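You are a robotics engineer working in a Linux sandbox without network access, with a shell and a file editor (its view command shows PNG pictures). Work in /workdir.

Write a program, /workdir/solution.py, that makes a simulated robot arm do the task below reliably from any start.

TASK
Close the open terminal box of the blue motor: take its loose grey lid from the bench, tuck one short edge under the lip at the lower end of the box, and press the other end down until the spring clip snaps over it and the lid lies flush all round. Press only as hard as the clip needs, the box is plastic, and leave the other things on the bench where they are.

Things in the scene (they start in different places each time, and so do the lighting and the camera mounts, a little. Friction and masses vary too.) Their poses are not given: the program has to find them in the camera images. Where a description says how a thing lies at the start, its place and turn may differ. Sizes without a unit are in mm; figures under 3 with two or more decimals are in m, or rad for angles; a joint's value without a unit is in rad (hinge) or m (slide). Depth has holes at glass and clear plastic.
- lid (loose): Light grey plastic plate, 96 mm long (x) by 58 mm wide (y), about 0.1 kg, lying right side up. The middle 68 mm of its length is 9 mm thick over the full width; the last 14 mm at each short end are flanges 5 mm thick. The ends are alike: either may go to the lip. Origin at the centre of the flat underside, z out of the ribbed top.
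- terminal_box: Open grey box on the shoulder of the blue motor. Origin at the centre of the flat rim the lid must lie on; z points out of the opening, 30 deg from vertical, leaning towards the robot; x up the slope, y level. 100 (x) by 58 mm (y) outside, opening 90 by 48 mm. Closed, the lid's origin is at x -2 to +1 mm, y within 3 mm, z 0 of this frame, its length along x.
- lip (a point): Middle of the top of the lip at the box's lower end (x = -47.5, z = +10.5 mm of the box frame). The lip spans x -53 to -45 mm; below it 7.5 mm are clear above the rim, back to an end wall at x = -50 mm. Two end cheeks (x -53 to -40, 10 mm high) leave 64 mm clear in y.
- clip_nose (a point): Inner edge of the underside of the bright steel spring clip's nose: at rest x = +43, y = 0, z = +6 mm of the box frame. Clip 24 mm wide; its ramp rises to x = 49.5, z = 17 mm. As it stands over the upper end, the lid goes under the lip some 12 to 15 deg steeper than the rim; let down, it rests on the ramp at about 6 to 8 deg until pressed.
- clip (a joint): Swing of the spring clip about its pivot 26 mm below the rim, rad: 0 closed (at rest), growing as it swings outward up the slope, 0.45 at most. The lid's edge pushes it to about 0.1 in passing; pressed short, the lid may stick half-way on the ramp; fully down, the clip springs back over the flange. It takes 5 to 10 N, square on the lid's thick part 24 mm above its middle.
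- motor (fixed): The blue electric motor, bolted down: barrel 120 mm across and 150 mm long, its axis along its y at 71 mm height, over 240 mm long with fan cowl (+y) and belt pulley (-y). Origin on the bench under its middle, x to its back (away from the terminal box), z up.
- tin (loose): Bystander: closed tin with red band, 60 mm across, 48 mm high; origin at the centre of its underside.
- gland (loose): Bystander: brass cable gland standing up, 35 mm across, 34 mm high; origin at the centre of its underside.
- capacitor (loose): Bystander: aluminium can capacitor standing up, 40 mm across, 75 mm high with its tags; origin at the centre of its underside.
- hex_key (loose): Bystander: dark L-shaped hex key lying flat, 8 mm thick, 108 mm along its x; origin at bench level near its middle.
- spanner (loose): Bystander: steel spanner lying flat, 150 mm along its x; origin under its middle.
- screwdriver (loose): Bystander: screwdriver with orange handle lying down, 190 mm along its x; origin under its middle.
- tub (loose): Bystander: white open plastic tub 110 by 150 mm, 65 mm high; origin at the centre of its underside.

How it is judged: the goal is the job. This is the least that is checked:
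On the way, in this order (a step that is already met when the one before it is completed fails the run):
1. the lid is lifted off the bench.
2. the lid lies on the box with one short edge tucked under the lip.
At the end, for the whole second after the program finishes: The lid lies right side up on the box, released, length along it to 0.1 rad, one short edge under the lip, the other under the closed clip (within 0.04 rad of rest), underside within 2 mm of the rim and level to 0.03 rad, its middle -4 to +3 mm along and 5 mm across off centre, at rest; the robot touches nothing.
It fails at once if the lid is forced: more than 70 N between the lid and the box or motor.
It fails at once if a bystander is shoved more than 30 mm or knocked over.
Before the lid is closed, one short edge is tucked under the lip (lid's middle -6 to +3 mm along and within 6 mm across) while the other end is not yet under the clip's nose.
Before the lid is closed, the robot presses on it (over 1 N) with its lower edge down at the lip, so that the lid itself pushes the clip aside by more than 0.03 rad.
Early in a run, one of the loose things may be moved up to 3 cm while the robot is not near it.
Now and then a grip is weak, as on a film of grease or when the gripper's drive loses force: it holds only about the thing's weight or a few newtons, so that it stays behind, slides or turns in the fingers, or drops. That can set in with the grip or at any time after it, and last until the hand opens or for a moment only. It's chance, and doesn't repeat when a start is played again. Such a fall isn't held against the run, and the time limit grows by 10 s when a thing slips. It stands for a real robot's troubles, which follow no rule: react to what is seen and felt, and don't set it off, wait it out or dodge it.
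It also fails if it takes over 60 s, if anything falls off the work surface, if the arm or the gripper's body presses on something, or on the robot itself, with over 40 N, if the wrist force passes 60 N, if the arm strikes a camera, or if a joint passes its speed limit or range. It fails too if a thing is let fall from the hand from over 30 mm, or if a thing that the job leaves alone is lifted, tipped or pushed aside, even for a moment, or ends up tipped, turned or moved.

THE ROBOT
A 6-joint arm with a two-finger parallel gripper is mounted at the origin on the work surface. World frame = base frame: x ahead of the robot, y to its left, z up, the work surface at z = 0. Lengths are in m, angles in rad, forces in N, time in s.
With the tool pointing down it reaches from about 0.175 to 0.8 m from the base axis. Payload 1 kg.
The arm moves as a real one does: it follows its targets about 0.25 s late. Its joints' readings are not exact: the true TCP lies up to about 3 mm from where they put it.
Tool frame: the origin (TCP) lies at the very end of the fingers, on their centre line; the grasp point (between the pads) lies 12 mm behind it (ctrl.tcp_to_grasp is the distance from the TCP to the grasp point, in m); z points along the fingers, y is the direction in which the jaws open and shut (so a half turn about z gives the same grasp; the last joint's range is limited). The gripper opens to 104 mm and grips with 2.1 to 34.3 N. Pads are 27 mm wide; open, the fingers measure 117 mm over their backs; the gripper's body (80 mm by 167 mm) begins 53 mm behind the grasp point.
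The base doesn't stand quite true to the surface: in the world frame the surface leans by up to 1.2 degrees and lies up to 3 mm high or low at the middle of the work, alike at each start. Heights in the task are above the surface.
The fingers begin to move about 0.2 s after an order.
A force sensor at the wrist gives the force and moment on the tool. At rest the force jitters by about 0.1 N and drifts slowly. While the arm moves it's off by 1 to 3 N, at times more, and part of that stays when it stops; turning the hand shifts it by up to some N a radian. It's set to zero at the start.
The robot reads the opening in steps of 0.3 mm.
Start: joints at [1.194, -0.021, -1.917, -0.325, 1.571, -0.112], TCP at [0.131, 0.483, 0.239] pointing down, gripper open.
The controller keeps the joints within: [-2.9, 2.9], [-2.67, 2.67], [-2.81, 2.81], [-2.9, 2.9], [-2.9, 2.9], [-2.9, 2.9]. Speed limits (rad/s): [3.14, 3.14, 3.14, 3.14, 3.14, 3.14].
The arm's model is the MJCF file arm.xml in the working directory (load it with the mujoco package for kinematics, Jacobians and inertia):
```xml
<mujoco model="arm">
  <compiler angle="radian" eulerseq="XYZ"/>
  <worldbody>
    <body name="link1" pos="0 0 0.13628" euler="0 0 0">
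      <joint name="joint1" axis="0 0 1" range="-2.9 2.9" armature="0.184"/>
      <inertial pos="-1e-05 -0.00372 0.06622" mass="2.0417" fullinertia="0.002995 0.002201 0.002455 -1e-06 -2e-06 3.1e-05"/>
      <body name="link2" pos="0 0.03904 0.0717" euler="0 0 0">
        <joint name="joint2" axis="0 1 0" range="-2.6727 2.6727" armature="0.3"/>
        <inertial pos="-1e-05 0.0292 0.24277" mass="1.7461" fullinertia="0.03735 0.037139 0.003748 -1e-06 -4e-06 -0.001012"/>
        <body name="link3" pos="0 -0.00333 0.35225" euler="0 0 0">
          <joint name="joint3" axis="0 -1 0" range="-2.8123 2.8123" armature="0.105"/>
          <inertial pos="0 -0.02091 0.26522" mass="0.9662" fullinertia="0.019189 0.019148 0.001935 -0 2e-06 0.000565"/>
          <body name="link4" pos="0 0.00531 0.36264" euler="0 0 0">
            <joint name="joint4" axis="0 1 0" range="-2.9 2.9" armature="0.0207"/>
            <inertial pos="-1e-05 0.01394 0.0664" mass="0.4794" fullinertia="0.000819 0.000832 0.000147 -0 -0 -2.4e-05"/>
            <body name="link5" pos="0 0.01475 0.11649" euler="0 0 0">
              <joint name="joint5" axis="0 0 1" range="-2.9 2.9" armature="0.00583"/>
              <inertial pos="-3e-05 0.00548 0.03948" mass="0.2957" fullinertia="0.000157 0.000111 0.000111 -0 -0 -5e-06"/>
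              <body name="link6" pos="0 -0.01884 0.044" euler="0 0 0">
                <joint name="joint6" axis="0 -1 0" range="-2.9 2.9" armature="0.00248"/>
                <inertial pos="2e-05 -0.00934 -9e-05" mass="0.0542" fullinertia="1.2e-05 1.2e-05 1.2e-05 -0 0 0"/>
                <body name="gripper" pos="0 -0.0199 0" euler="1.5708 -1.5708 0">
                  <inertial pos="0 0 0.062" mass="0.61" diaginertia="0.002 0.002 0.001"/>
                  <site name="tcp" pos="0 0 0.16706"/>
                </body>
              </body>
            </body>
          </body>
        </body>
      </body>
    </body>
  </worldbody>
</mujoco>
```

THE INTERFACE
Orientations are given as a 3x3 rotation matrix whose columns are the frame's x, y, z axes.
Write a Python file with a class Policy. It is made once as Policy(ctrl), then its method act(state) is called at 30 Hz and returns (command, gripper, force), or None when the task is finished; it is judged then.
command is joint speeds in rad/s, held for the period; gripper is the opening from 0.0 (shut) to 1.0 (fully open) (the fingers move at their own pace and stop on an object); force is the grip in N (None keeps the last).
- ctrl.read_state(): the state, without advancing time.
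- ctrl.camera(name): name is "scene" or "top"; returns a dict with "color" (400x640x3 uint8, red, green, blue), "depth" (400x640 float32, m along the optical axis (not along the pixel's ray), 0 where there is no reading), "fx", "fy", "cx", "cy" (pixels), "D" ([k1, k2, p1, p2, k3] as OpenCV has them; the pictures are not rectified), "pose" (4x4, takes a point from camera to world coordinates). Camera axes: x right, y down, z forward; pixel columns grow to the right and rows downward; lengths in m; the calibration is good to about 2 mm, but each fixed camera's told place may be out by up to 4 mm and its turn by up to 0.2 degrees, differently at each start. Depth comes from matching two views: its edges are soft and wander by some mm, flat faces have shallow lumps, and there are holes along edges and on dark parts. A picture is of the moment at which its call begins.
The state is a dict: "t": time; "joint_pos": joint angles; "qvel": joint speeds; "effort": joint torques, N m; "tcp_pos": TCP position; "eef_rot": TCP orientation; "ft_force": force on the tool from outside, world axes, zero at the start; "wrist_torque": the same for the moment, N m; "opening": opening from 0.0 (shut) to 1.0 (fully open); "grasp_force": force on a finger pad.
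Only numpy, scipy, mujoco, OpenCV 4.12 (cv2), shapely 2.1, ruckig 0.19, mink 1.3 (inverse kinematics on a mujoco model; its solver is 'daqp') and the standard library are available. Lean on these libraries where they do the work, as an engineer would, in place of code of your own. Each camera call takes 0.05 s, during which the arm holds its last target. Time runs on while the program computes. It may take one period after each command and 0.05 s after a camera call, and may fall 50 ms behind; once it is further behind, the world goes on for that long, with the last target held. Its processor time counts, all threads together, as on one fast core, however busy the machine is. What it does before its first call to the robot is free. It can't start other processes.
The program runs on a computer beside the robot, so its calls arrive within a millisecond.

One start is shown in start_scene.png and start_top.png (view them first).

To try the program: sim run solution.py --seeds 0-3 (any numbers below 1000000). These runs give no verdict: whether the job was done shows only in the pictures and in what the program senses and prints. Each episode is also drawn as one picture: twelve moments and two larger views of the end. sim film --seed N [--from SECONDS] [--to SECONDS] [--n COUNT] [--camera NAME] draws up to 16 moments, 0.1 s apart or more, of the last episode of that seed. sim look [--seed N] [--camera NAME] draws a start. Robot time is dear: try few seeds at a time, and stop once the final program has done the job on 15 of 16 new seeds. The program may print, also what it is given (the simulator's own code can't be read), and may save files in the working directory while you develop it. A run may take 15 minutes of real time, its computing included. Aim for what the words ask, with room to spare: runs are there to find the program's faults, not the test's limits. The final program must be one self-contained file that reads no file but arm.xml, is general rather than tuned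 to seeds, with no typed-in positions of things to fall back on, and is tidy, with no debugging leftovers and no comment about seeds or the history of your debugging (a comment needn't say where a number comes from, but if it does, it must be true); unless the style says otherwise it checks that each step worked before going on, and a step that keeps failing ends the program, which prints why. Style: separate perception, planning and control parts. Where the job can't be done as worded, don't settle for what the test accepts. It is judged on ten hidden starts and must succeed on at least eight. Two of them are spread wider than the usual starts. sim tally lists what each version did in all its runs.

View /workdir/start_scene.png

View /workdir/start_top.png

```bash
cd /workdir; ls -la; cat arm.xml | head -5; sim --help; sim run --help; sim film --help; sim look --help; nproc; python -V
```

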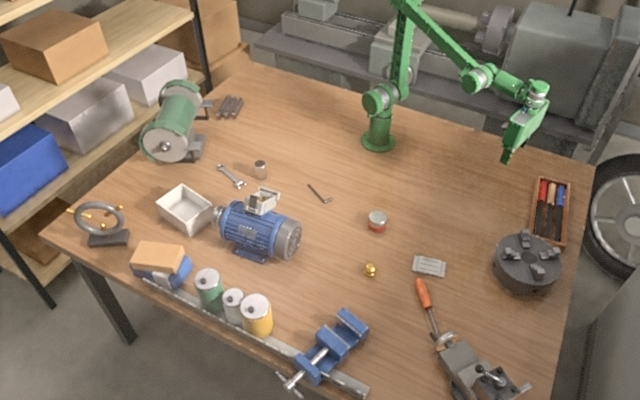

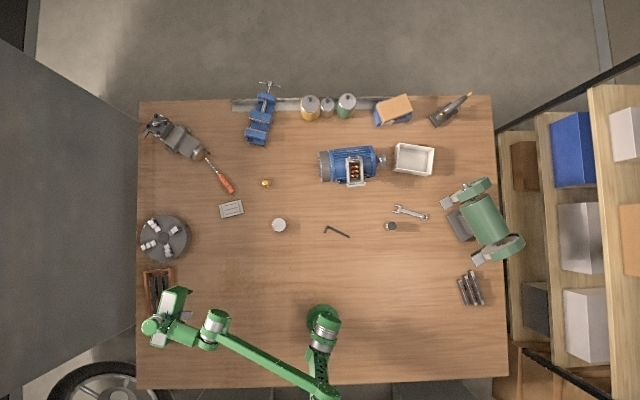

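```text
total 740
drwxr-xr-x  3 agent agent   4096 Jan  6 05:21 .
drwxr-xr-x 23 root  root    4096 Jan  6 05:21 ..
-rw-r--r--  1 agent agent   2084 Jan  1  1970 arm.xml
drwxr-xr-x  2 agent agent   4096 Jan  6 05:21 pics
-rw-r--r--  1 agent agent 378052 Jan  1  1970 start_scene.png
-rw-r--r--  1 agent agent 356686 Jan  1  1970 start_top.png
<mujoco model="arm">
  <compiler angle="radian" eulerseq="XYZ"/>
  <worldbody>
    <body name="link1" pos="0 0 0.13628" euler="0 0 0">
      <joint name="joint1" axis="0 0 1" range="-2.9 2.9" armature="0.184"/>
usage: sim [-h] {run,look,film,tally} ...

positional arguments:
  {run,look,film,tally}

options:
  -h, --help            show this help message and exit
usage: sim run [-h] [--seeds SEEDS] [--film] program

positional arguments:
  program

options:
  -h, --help     show this help message and exit
  --seeds SEEDS
  --film
usage: sim film [-h] [--seed SEED] [--from START] [--to STOP] [--n N]
                [--camera CAMERA]

options:
  -h, --help       show this help message and exit
  --seed SEED
  --from START
  --to STOP
  --n N
  --camera CAMERA
usage: sim look [-h] [--seed SEED] [--camera CAMERA]

options:
  -h, --help       show this help message and exit
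  --seed SEED
  --camera CAMERA
4
Python 3.13.15
```

```bash
cd /workdir; mkdir -p data; cat > grab.py <<'E'
import numpy as np, pickle, time, os
class Policy:
    def __init__(s, ctrl):
        s.c=ctrl
    def act(s, st):
        d={'state':st,'tg':s.c.tcp_to_grasp}
        print([a for a in dir(s.c) if not a.startswith('_')])
        for n in ('scene','top'):
            d[n]=[s.c.camera(n) for i in range(8)]
        k=len(os.listdir('data'))
        pickle.dump(d,open(f'data/g{k}.pkl','wb'))
        c=d['top'][0]; print(k,{a:c[a] for a in c if a not in('color','depth')})
        c=d['scene'][0]; print({a:c[a] for a in c if a not in('color','depth')})
        print(st)
        return None
E
sim run grab.py --seeds 0-0; ls data pics; sim tally
```

```text
seed 0: ran (2.1 s)
  peaks (forces smoothed over 0.04 s; joint_speed as a share of its limit): {'wrist_N': 0.01, 'joint_speed': 0.0}
  printed:
    ['Unreachable', 'camera', 'read_state', 'tcp_to_grasp']
    0 {'fx': 335.3485035958154, 'fy': 335.3485035958154, 'cx': 319.22770547153294, 'cy': 196.5512359446372, 'D': array([-0.04277972,  0.        ,  0.        ,  0.        ,  0.        ]), 'pose': array([[-0.00589714, -0.99770966,  0.06738434,  0.40830003],
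           [-0.99991941,  0.00512574, -0.01161486,  0.01842865],
           [ 0.01124286, -0.0674474 , -0.99765948,  1.42219653],
           [ 0.        ,  0.        ,  0.        ,  1.        ]])}
    {'fx': 477.7498750528909, 'fy': 477.7498750528909, 'cx': 322.3087266008102, 'cy': 197.52577832190485, 'D': array([-0.04108776,  0.        ,  0.        ,  0.        ,  0.        ]), 'pose': array([[-4.81986662e-01,  6.39806025e-01, -5.98612653e-01,
             1.35749608e+00],
           [ 8.76178415e-01,  3.52341645e-01, -3.28887139e-01,
             5.01320542e-01],
           [ 4.92194443e-04, -6.83010700e-01, -7.30408202e-01,
             1.18842017e+00],
           [ 0.00000000e+00,  0.00000000e+00,  0.00000000e+00,
             1.00000000e+00]])}
    {'t': 0.0, 'joint_pos': array([ 1.19628708, -0.02056823, -1.91654749, -0.32008539,  1.5724075 ,
           -0.1118426 ]), 'qvel': array([ 0.00187197, -0.00122373, -0.00357323, -0.00148741, -0.00284293,
           -0.00026128]), 'effort': array([  0.01252483, -10.25560368,  10.18964225,  -1.90856366,
            -0.01622085,   0.02323227]), 'tcp_pos': array([0.1291691 , 0.48198464, 0.23768333]), 'eef_rot': array([[ 0.2596524 ,  0.96569628, -0.00336425],
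           [ 0.96568978, -0.25966513, -0.00415481],
           [-0.00488586, -0.00217002, -0.99998571]]), 'ft_force': array([0., 0., 0.]), 'wrist_torque': array([-7.84444210e-05, -1.10373806e-03,  6.67662634e-04]), 'grasp_force': 0.0, 'opening': 0.9994216310005783}
1 run
data:
g0.pkl

pics:
version 1, grab.py: 1 runs, on seeds 0; peak wrist force 0 N, highest fall 0 mm, largest shift of a thing to be left alone 0 mm
The program as it stands hasn't run.
```

```bash
cd /workdir; sed -i '/print(\[a/d;/print(st)/d;/c=d\[/d' grab.py; sed -i 's/        return None/        print(k); return None/' grab.py; sim run grab.py --seeds 1-11; ls pics data
cat > v.py <<'E'
import pickle,numpy as np,cv2
ims=[]
for k in range(12):
    d=pickle.load(open(f'data/g{k}.pkl','rb'))
    ims.append(d['top'][0]['color'][80:400,120:530,::-1])
cv2.imwrite('pics/a.png',np.vstack([np.hstack(ims[i*4:i*4+4]) for i in range(3)]))
ims=[]
for k in range(12):
    d=pickle.load(open(f'data/g{k}.pkl','rb'))
    ims.append(d['scene'][0]['color'][40:400,60:600,::-1])
cv2.imwrite('pics/b.png',np.vstack([np.hstack(ims[i*3:i*3+3]) for i in range(4)]))
E
python v.py
```

View /workdir/pics/a.png

View /workdir/pics/b.png

```text
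seed 1: ran (2.1 s)
  peaks (forces smoothed over 0.04 s; joint_speed as a share of its limit): {'wrist_N': 0.01, 'joint_speed': 0.0}
  printed:
    4
seed 2: ran (2.1 s)
  peaks (forces smoothed over 0.04 s; joint_speed as a share of its limit): {'wrist_N': 0.01, 'joint_speed': 0.0}
  printed:
    2
seed 3: ran (2.1 s)
  peaks (forces smoothed over 0.04 s; joint_speed as a share of its limit): {'wrist_N': 0.01, 'joint_speed': 0.0}
  printed:
    3
seed 4: ran (2.1 s)
  peaks (forces smoothed over 0.04 s; joint_speed as a share of its limit): {'wrist_N': 0.01, 'joint_speed': 0.0}
  printed:
    1
seed 5: ran (2.1 s)
  peaks (forces smoothed over 0.04 s; joint_speed as a share of its limit): {'wrist_N': 0.01, 'joint_speed': 0.0}
  printed:
    5
seed 6: ran (2.1 s)
  peaks (forces smoothed over 0.04 s; joint_speed as a share of its limit): {'wrist_N': 0.01, 'joint_speed': 0.0}
  printed:
    6
seed 7: ran (2.1 s)
  peaks (forces smoothed over 0.04 s; joint_speed as a share of its limit): {'wrist_N': 0.01, 'joint_speed': 0.0}
  printed:
    8
seed 8: ran (2.1 s)
  peaks (forces smoothed over 0.04 s; joint_speed as a share of its limit): {'wrist_N': 0.01, 'joint_speed': 0.0}
  printed:
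    7
seed 9: ran (2.1 s)
  peaks (forces smoothed over 0.04 s; joint_speed as a share of its limit): {'wrist_N': 0.01, 'joint_speed': 0.0}
  printed:
    9
seed 10: ran (2.1 s)
  peaks (forces smoothed over 0.04 s; joint_speed as a share of its limit): {'wrist_N': 0.01, 'joint_speed': 0.0}
  printed:
    11
seed 11: ran (2.1 s)
  peaks (forces smoothed over 0.04 s; joint_speed as a share of its limit): {'wrist_N': 0.01, 'joint_speed': 0.0}
  printed:
    10
11 run
data:
g0.pkl
g1.pkl
g10.pkl
g11.pkl
g2.pkl
g3.pkl
g4.pkl
g5.pkl
g6.pkl
g7.pkl
g8.pkl
g9.pkl

pics:
```

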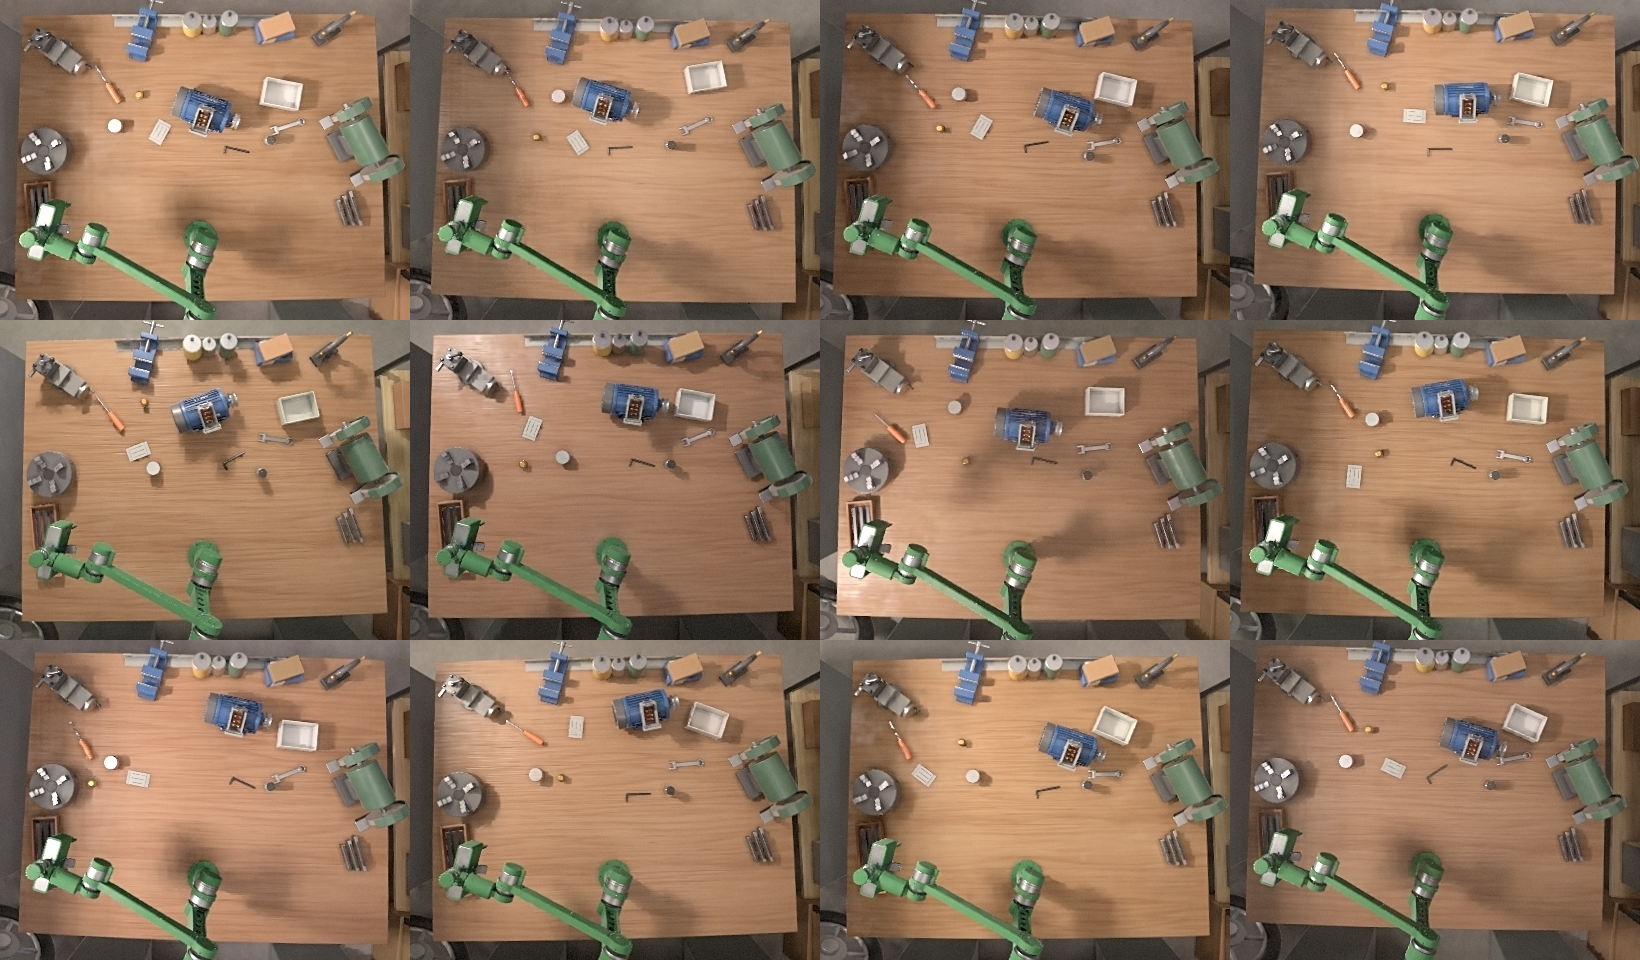

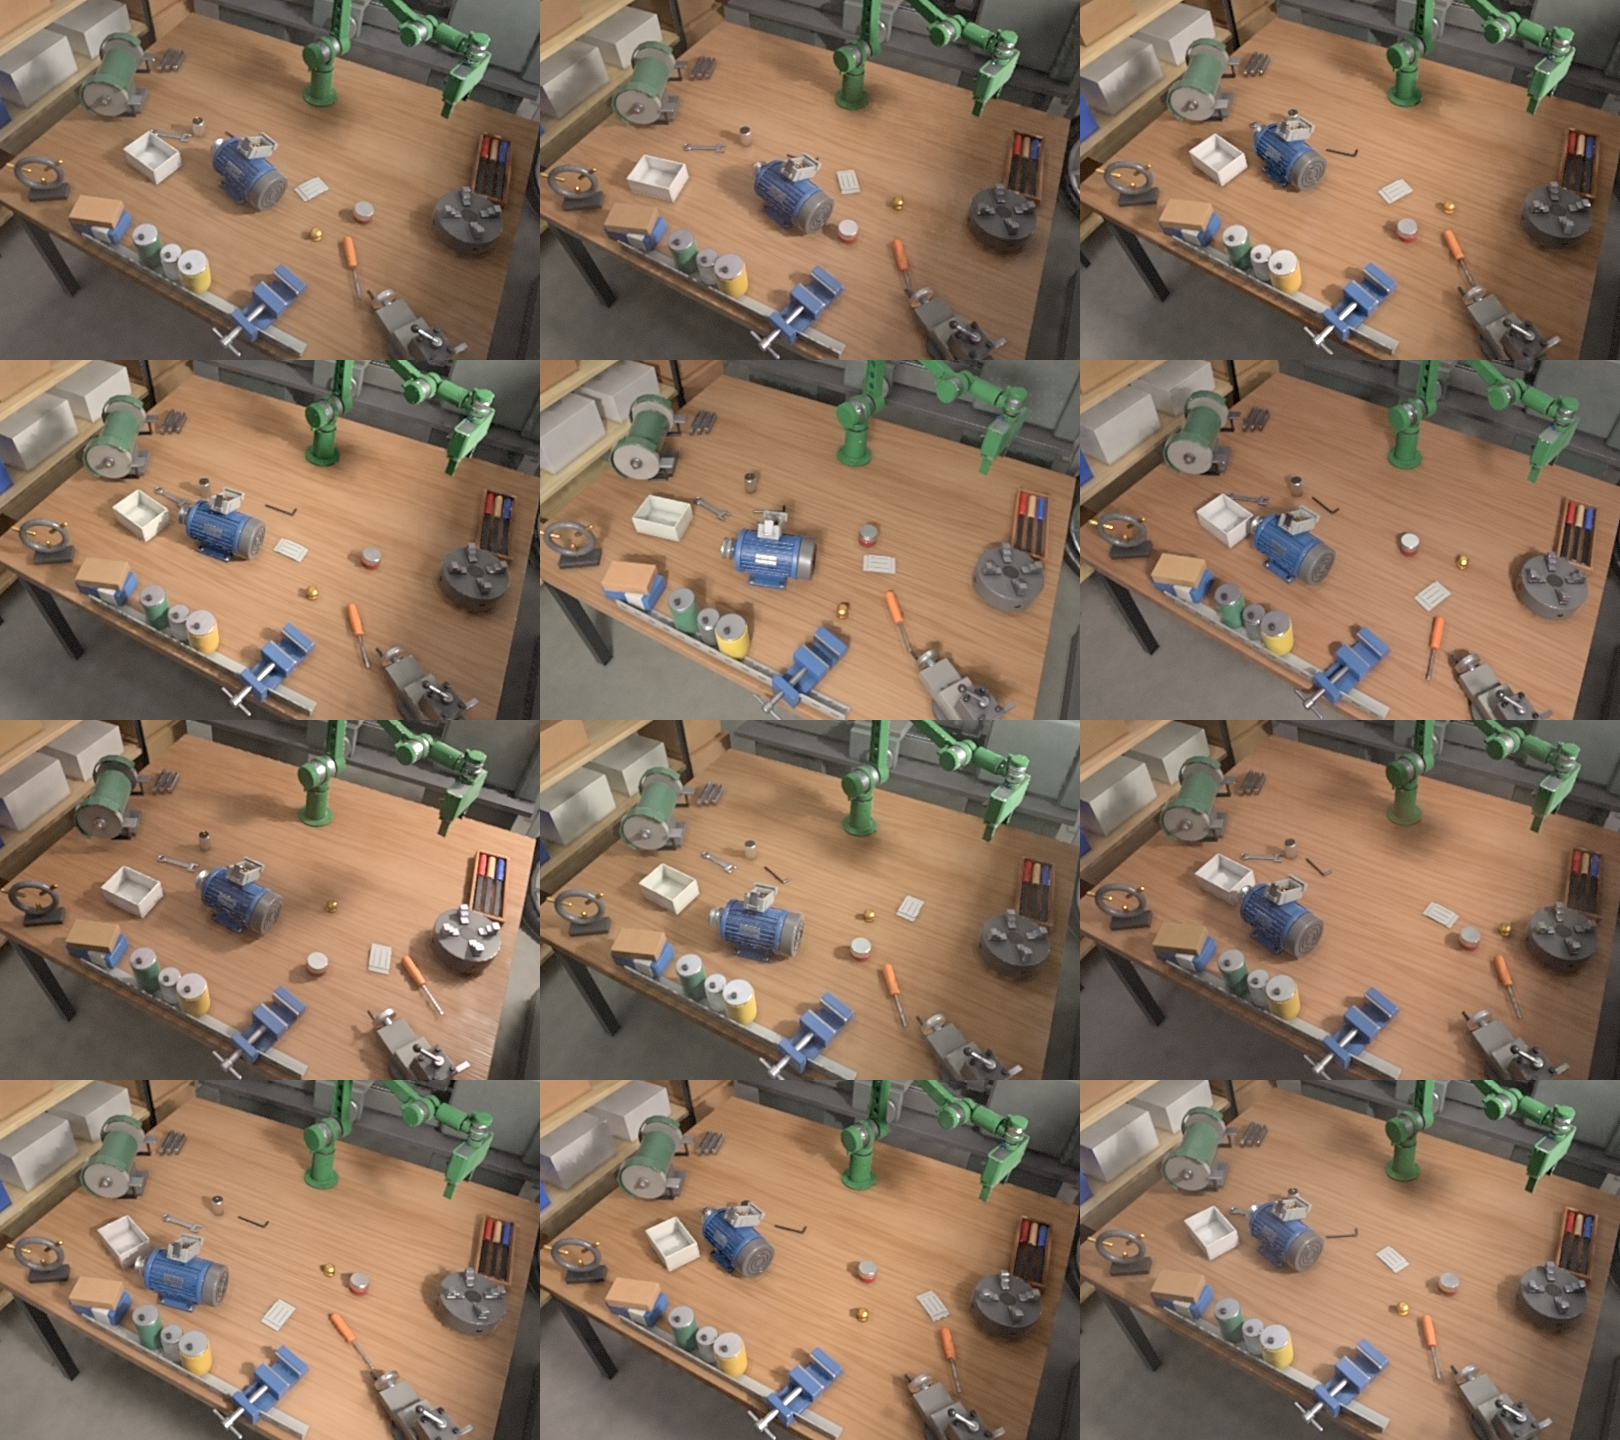

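```bash
cd /workdir; cat > lib.py <<'E'
import pickle,numpy as np,cv2
def load(k): return pickle.load(open(f'data/g{k}.pkl','rb'))
def K(c): return np.array([[c['fx'],0,c['cx']],[0,c['fy'],c['cy']],[0,0,1]])
def rays(c):
    u,v=np.meshgrid(np.arange(640.),np.arange(400.))
    p=cv2.undistortPoints(np.stack([u,v],-1).reshape(-1,1,2),K(c),c['D']).reshape(400,640,2)
    return np.dstack([p,np.ones((400,640))])
def avg(fr):
    col=np.mean([f['color'] for f in fr],0)
    D=np.array([f['depth'] for f in fr]); n=(D>0).sum(0)
    d=D.sum(0)/np.maximum(n,1)
    return col,d,n
def cloud(c,d):
    return (rays(c)*d[...,None])@c['pose'][:3,:3].T+c['pose'][:3,3]
def proj(c,P):
    Q=(np.asarray(P).reshape(-1,3)-c['pose'][:3,3])@c['pose'][:3,:3]
    return cv2.projectPoints(Q,np.zeros(3),np.zeros(3),K(c),c['D'])[0].reshape(-1,2)
E
cat > v.py <<'E'
from lib import *
rows=[]
for k in (0,4,7,10):
    d=load(k); row=[]
    c=d['top'][0]; col,dep,n=avg(d['top']); P=cloud(c,dep)
    m=(col[...,2]>col[...,0]+25)&(P[...,2]>.08)&(P[...,0]<.72)&(abs(P[...,1])<.35)&(dep>0)
    ctr=np.median(P[m],0); print(k,ctr)
    D=np.array([f['depth'] for f in d['top']]); print('temporal sd',np.median(D[:,200:260,250:400].std(0)), np.array([f['color'] for f in d['top']])[:,200:260,250:400].std(0).mean())
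    for nm in ('top','scene'):
        c=d[nm][0]; col,dep,n=avg(d[nm]); P=cloud(c,dep)
        u,v=proj(c,ctr+[-.04,0,.03])[0].astype(int); s=np.s_[v-35:v+35,u-35:u+35]
        row.append(cv2.resize(col[s][...,::-1].astype(np.uint8),None,fx=6,fy=6,interpolation=cv2.INTER_CUBIC))
        z=cv2.applyColorMap(np.clip((P[s][...,2]-.08)/.12*255,0,255).astype(np.uint8),cv2.COLORMAP_TURBO); z[n[s]==0]=0
        row.append(cv2.resize(z,None,fx=6,fy=6,interpolation=cv2.INTER_NEAREST))
    rows.append(np.hstack(row))
cv2.imwrite('pics/a.png',np.vstack(rows))
E
python v.py; sim look --seed 0 --camera top; sim look --seed 0 --camera foo; python -c "import matplotlib"
```

View /workdir/pics/a.png

```text
0 [ 0.52849022 -0.01975307  0.12455338]
temporal sd 0.003143598 1.257732267457249
4 [0.61411905 0.01766062 0.12070839]
temporal sd 0.0031824997 1.4598839153966994
7 [ 0.66186117 -0.03103466  0.11817753]
temporal sd 0.0031860603 1.3665428351954032
10 [ 0.54565803 -0.17017984  0.13286783]
temporal sd 0.0032444007 1.249906121876384
picture: /workdir/pics/look_1.png
refused: cameras: scene, top
Traceback (most recent call last):
  File "<string>", line 1, in <module>
    import matplotlib
ModuleNotFoundError: No module named 'matplotlib'
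```

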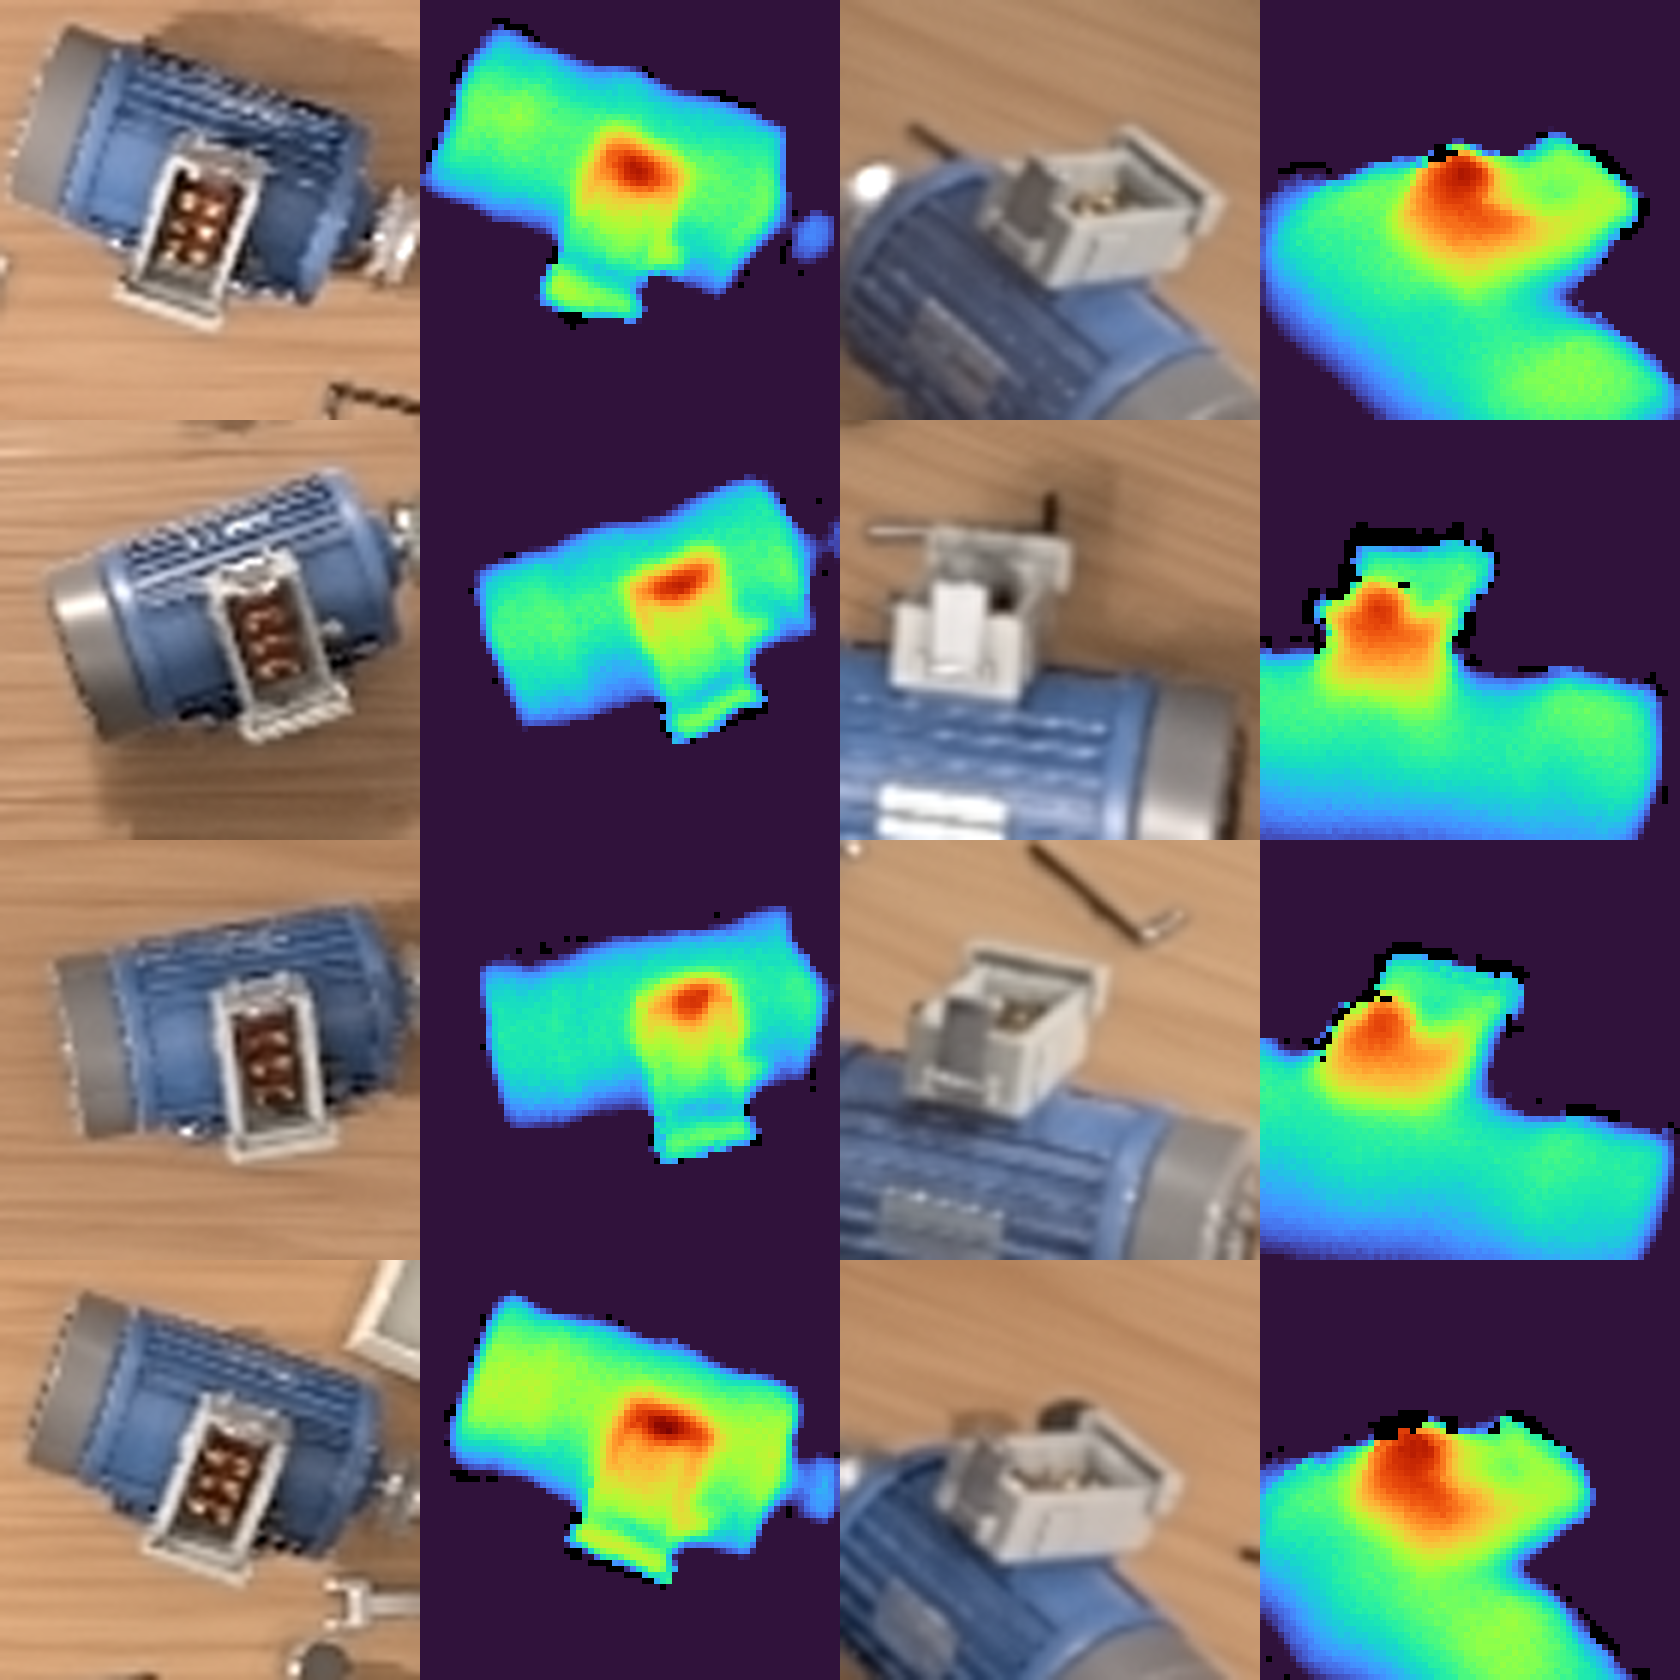

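```bash
cd /workdir; cat > v.py <<'E'
from lib import *
from scipy.optimize import minimize
from scipy.ndimage import map_coordinates
def plane(P,ok):
    m=ok&(abs(P[...,2])<.03)&(np.hypot(P[...,0],P[...,1])<.8)&(P[...,0]>.1)&(abs(P[...,1])<.55)
    Q=P[m][::3]; A=np.c_[Q[:,:2],np.ones(len(Q))]; w=np.ones(len(Q),bool)
    for th in (.012,.006,.004,.004):
        c=np.linalg.lstsq(A[w],Q[w,2],rcond=None)[0]; r=Q[:,2]-A@c; w=abs(r)<th
    return c,r[w].std()
rows=[]
for k in range(12):
    d=load(k); row=[]
    for nm in ('top','scene'):
        c=d[nm][0]; col,dep,n=avg(d[nm]); P=cloud(c,dep); pl,sd=plane(P,n>4)
        print(k,nm,pl.round(4),'z(.5,0)=%.4f'%(pl@[.5,0,1]),'sd %.4f'%sd,end='  |  ')
        if k<3:
            h=P[...,2]-P[...,:2]@pl[:2]-pl[2]
            z=cv2.applyColorMap(np.clip((h+.01)/.03*255,0,255).astype(np.uint8),cv2.COLORMAP_TURBO); z[n==0]=0
            row.append(z)
    print()
    if row: rows.append(np.hstack(row))
cv2.imwrite('pics/a.png',np.vstack(rows))
E
python v.py; python -c "
import mink,ruckig,mujoco;print(mujoco.__version__, [a for a in dir(mink) if a[0].isupper()])"
```

View /workdir/pics/a.png

```text
0 top [-0.0053 -0.0089  0.0007] z(.5,0)=-0.0019 sd 0.0020  |  0 scene [-0.0091 -0.0069  0.002 ] z(.5,0)=-0.0025 sd 0.0020  |  
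1 top [-0.0067 -0.0091 -0.0015] z(.5,0)=-0.0049 sd 0.0020  |  1 scene [-0.008  -0.0083  0.0003] z(.5,0)=-0.0037 sd 0.0020  |  
2 top [-0.0022 -0.0103  0.0078] z(.5,0)=0.0067 sd 0.0019  |  2 scene [-0.0049 -0.007  -0.0025] z(.5,0)=-0.0050 sd 0.0020  |  
3 top [-0.005  -0.0119 -0.0034] z(.5,0)=-0.0059 sd 0.0020  |  3 scene [-0.0052 -0.0124 -0.0045] z(.5,0)=-0.0071 sd 0.0021  |  
4 top [-0.0059 -0.0058 -0.0016] z(.5,0)=-0.0045 sd 0.0020  |  4 scene [-0.0036 -0.0083 -0.0023] z(.5,0)=-0.0041 sd 0.0020  |  
5 top [-0.0046 -0.0094  0.003 ] z(.5,0)=0.0007 sd 0.0020  |  5 scene [-0.007  -0.0114  0.0058] z(.5,0)=0.0023 sd 0.0020  |  
6 top [-0.0035 -0.0126  0.0012] z(.5,0)=-0.0005 sd 0.0020  |  6 scene [-0.0038 -0.0097  0.009 ] z(.5,0)=0.0071 sd 0.0020  |  
7 top [-0.0054 -0.0093 -0.0057] z(.5,0)=-0.0084 sd 0.0020  |  7 scene [-0.0046 -0.012  -0.0055] z(.5,0)=-0.0077 sd 0.0020  |  
8 top [-0.0021 -0.0114  0.0054] z(.5,0)=0.0043 sd 0.0019  |  8 scene [-0.0089 -0.0118  0.0048] z(.5,0)=0.0004 sd 0.0021  |  
9 top [-0.0044 -0.0098 -0.0029] z(.5,0)=-0.0051 sd 0.0020  |  9 scene [-0.0009 -0.0091 -0.0142] z(.5,0)=-0.0147 sd 0.0021  |  
10 top [-0.0058 -0.0098  0.0113] z(.5,0)=0.0084 sd 0.0019  |  10 scene [-0.0072 -0.0107  0.0033] z(.5,0)=-0.0003 sd 0.0021  |  
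11 top [-0.0057 -0.0078  0.0124] z(.5,0)=0.0095 sd 0.0020  |  11 scene [-0.0009 -0.0089 -0.0112] z(.5,0)=-0.0117 sd 0.0021  |  
3.10.0 ['AxisAlignTask', 'CollisionAvoidanceLimit', 'ComTask', 'Configuration', 'ConfigurationLimit', 'Constraint', 'DampingTask', 'DofFreezingTask', 'EqualityConstraintTask', 'FRAME_TO_ENUM', 'FRAME_TO_JAC_FUNC', 'FRAME_TO_POS_ATTR', 'FRAME_TO_XMAT_ATTR', 'FrameTask', 'FreeJointVelocityLimit', 'IntegrationTimestepNotSet', 'InvalidConstraint', 'InvalidDamping', 'InvalidFrame', 'InvalidGain', 'InvalidKeyframe', 'InvalidMocapBody', 'InvalidTarget', 'KineticEnergyRegularizationTask', 'Limit', 'LimitDefinitionError', 'LookAtTask', 'MatrixLieGroup', 'MinkError', 'NoSolutionFound', 'NotWithinConfigurationLimits', 'Objective', 'PostureTask', 'RelativeFrameTask', 'SE3', 'SO3', 'SUPPORTED_FRAMES', 'TargetNotSet', 'Task', 'TaskDefinitionError', 'UnsupportedFrame', 'VelocityLimit']
```

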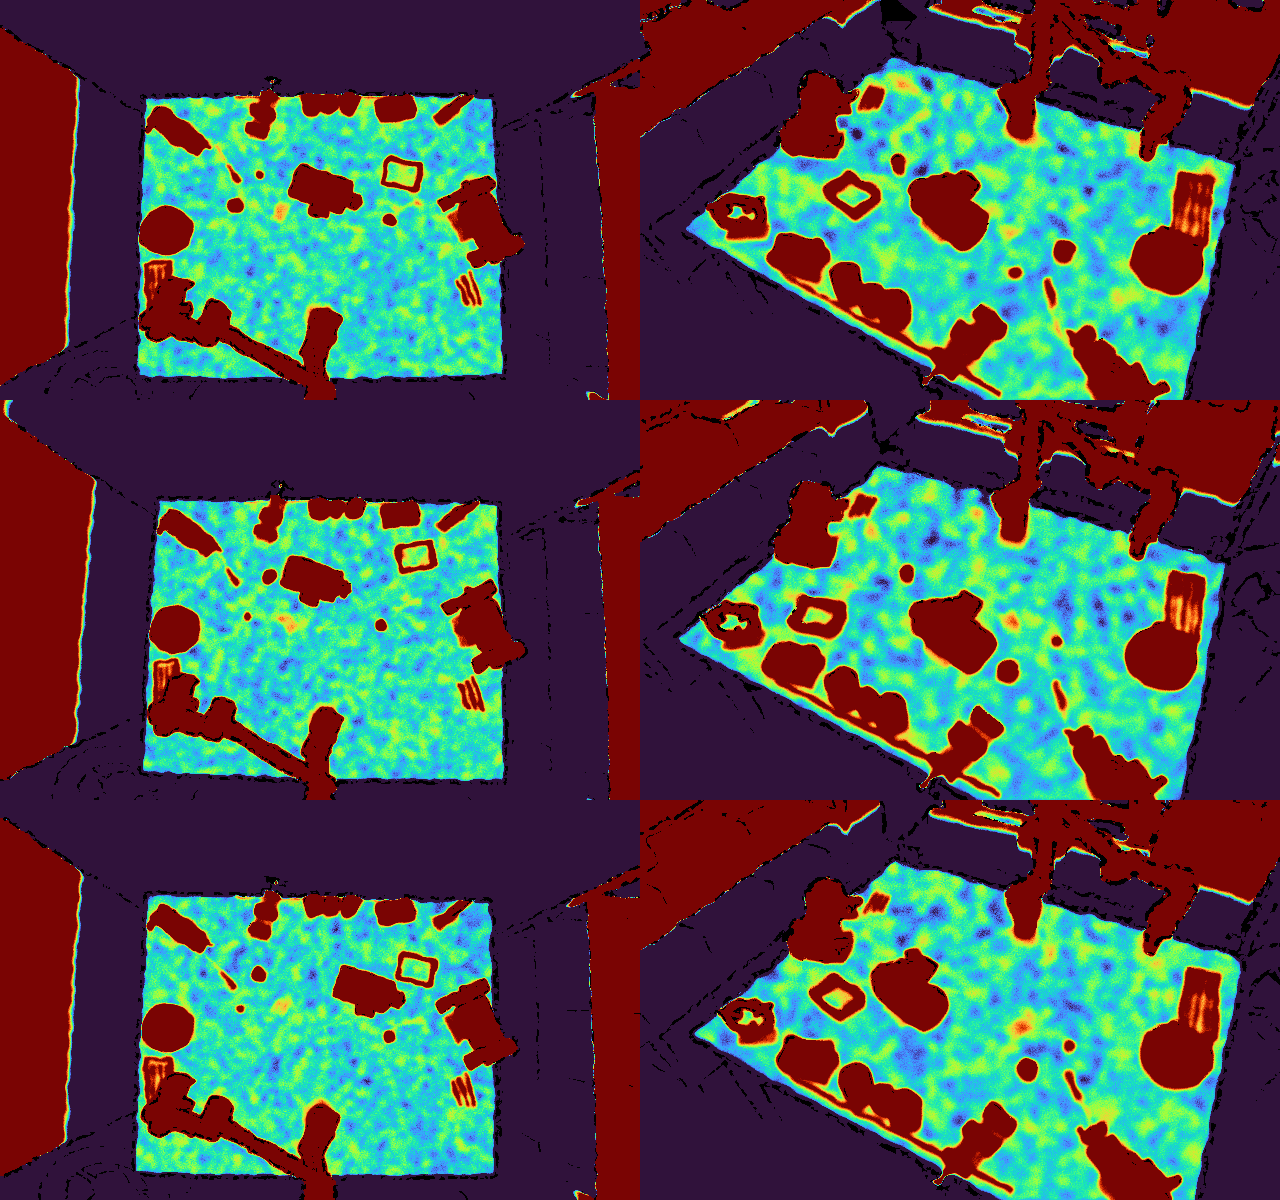

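```bash
cd /workdir; cat > percep.py <<'E'
import numpy as np, cv2
from scipy.optimize import minimize
from scipy.ndimage import map_coordinates
from scipy.spatial.transform import Rotation
MM=1e-3
def rot(axis,a): return Rotation.from_euler(axis,a).as_matrix()
class View:
    def __init__(s,frames,rays=None):
        f=frames[0]
        s.K=np.array([[f['fx'],0,f['cx']],[0,f['fy'],f['cy']],[0,0,1]]); s.D=f['D']
        s.R=f['pose'][:3,:3]; s.eye=f['pose'][:3,3]
        s.color=np.mean([f['color'] for f in frames],0,dtype=np.float32)
        d=np.array([f['depth'] for f in frames]); n=(d>0).sum(0)
        s.depth=(d.sum(0)/np.maximum(n,1)).astype(np.float32); s.valid=n>len(frames)//2
        u,v=np.meshgrid(np.arange(640.),np.arange(400.))
        p=cv2.undistortPoints(np.stack([u,v],-1).reshape(-1,1,2),s.K,s.D).reshape(400,640,2)
        s.rays=np.dstack([p,np.ones((400,640))])@s.R.T
        s.P=s.eye+s.rays*s.depth[...,None]
    def project(s,P):
        Q=(P-s.eye)@s.R; x=Q[...,:2]/Q[...,2:]
        x=x*(1+s.D[0]*(x**2).sum(-1,keepdims=True))
        return x*[s.K[0,0],s.K[1,1]]+s.K[:2,2]
    def sample(s,img,P):
        uv=s.project(P); return map_coordinates(img,[uv[...,1],uv[...,0]],order=1,mode='nearest')
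def plane(v):
    P=v.P
    m=v.valid&(abs(P[...,2])<.03)&(np.hypot(P[...,0],P[...,1])<.8)&(P[...,0]>.1)&(abs(P[...,1])<.55)
    Q=P[m][::3]; A=np.c_[Q[:,:2],np.ones(len(Q))]; w=np.ones(len(Q),bool)
    for th in (.012,.006,.004,.004):
        c=np.linalg.lstsq(A[w],Q[w,2],rcond=None)[0]; r=Q[:,2]-A@c; w=abs(r)<th
    return c
E
cat > v.py <<'E'
from lib import load
from percep import *
def grid(x0,x1,y0,y1,z,st=2.):
    x,y=np.meshgrid(np.linspace(x0,x1,max(1,int((x1-x0)/st)+1)),np.linspace(y0,y1,max(1,int((y1-y0)/st)+1)))
    return np.c_[x.ravel(),y.ravel(),np.full(x.size,z)]*MM
pos=np.vstack([grid(-38,46,26.5,26.5,0),grid(-38,46,-26.5,-26.5,0),grid(-49,-49,-32,32,10.5),grid(47.5,47.5,-26,26,0,4)])
neg=np.vstack([grid(-34,46,35,35,0),grid(-34,46,-35,-35,0),grid(-10,36,18,18,0),grid(-10,36,-18,-18,0),grid(-58,-58,-32,32,5),grid(34,34,-18,18,0,4)])
tiles=[];tiles2=[]
for k in range(12):
    d=load(k); top=View(d['top']); sc=View(d['scene'])
    for v in (top,sc):
        pl=plane(v); z0=pl@[.5,0,1]; v.depth*=(v.eye[2]+.002)/(v.eye[2]-z0); v.P=v.eye+v.rays*v.depth[...,None]
    P=top.P;col=top.color
    m=top.valid&(P[...,2]>.155)&(P[...,2]<.21)&(P[...,0]>.3)&(P[...,0]<.8)&(abs(P[...,1])<.35)
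    c0=np.median(P[m],0)
    img=col.min(2)
    H=.155
    def frame(p,H=H): return rot('z',p[2])@rot('y',-np.pi/6),np.array([p[0],p[1],H])
    def cost(p):
        R,o=frame(p); return -(top.sample(img,pos@R.T+o).mean()-top.sample(img,neg@R.T+o).mean())
    c=[(cost([c0[0]+dx,c0[1]+dy,a]),c0[0]+dx,c0[1]+dy,a) for dx in np.arange(-.045,-.01,.005) for dy in np.arange(-.02,.021,.005) for a in np.arange(-.6,.61,.1)]
    p=np.array(min(c)[1:]); r=minimize(cost,p,method='Nelder-Mead',options=dict(initial_simplex=p+np.r_[np.zeros((1,3)),np.diag([.002,.002,.03])],xatol=1e-4,fatol=.01))
    R,o=frame(r.x); 
    zs=[]
    for v in (top,sc):
        Q=(v.P-o)@R/MM
        a=v.valid&(abs(Q[...,0]+48)<4)&(abs(Q[...,1])<25)&(abs(Q[...,2])<30); b=v.valid&(abs(Q[...,0]-46)<6)&(abs(Q[...,1])<25)&(abs(Q[...,2])<30)
        zs+= [np.percentile(Q[a][:,2],80) if a.any() else 0,np.percentile(Q[b][:,2],80)]
    print(k,r.x.round(4),round(r.fun,1),np.round(zs,1),(c0-o).round(3))
    for v,T in ((top,tiles),(sc,tiles2)):
        u0,v0=v.project(o).astype(int)-22
        im=cv2.resize(v.color[v0:v0+44,u0:u0+44,::-1].astype(np.uint8),None,fx=6,fy=6,interpolation=cv2.INTER_CUBIC)
        for L in ([(-50,-29,0),(50,-29,0),(50,29,0),(-50,29,0)],[(-53,-35,10.5),(-45,-35,10.5),(-45,35,10.5),(-53,35,10.5)],[(49.5,-12,17),(49.5,12,17)]):
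            uv=(v.project(np.array(L)*MM@R.T+o)-[u0,v0]+.5)*6
            cv2.polylines(im,[uv.round().astype(np.int32)],True,(0,255,0),1)
        T.append(im)
T=tiles[:6]+tiles2[:6]+tiles[6:]+tiles2[6:]
cv2.imwrite('pics/a.png',np.vstack([np.hstack(T[i*6:i*6+6]) for i in range(4)]))
E
python v.py
```

View /workdir/pics/a.png

```text
0 [ 0.4756 -0.0044 -0.3426] -118.2 [ 5.6  1.7 11.3  4.4] [ 0.039 -0.013  0.013]
1 [ 0.5232  0.0533 -0.296 ] -99.7 [-0.7 -2.4  7.3 -0.5] [ 0.044 -0.014  0.013]
2 [ 0.4828 -0.1791 -0.3023] -98.9 [5.8 7.6 7.5 0. ] [ 0.039 -0.013  0.014]
3 [ 0.5063 -0.1161  0.0559] -109.8 [3.4 1.1 6.6 1.5] [0.041 0.    0.013]
4 [ 0.5624 -0.0205  0.3133] -87.4 [ 4.8  6.6 -3.  -2.3] [0.038 0.012 0.013]
5 [ 0.5824 -0.0875 -0.151 ] -97.5 [-1.5  3.6  5.2  0.9] [ 0.039 -0.006  0.011]
6 [ 0.4974 -0.0249 -0.0811] -99.4 [ 4.9  3.1 -2.5  0.6] [ 0.043 -0.007  0.015]
7 [ 0.608  -0.0659  0.2016] -109.0 [ 3.7  5.8 -1.6 -2.2] [0.039 0.002 0.012]
8 [ 0.6263 -0.1106 -0.1952] -114.4 [ 2.5  1.1 10.1  3.1] [ 0.04  -0.008  0.01 ]
9 [ 0.6544 -0.1506  0.1655] -89.0 [2.8 0.8 5.8 0.8] [0.04  0.011 0.01 ]
10 [ 0.4942 -0.172  -0.3283] -110.7 [-3.2  0.9  2.8  7.9] [ 0.039 -0.013  0.01 ]
11 [ 0.5003 -0.1618 -0.2525] -92.6 [2.6 3.2 5.7 3.8] [ 0.041 -0.013  0.012]
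```

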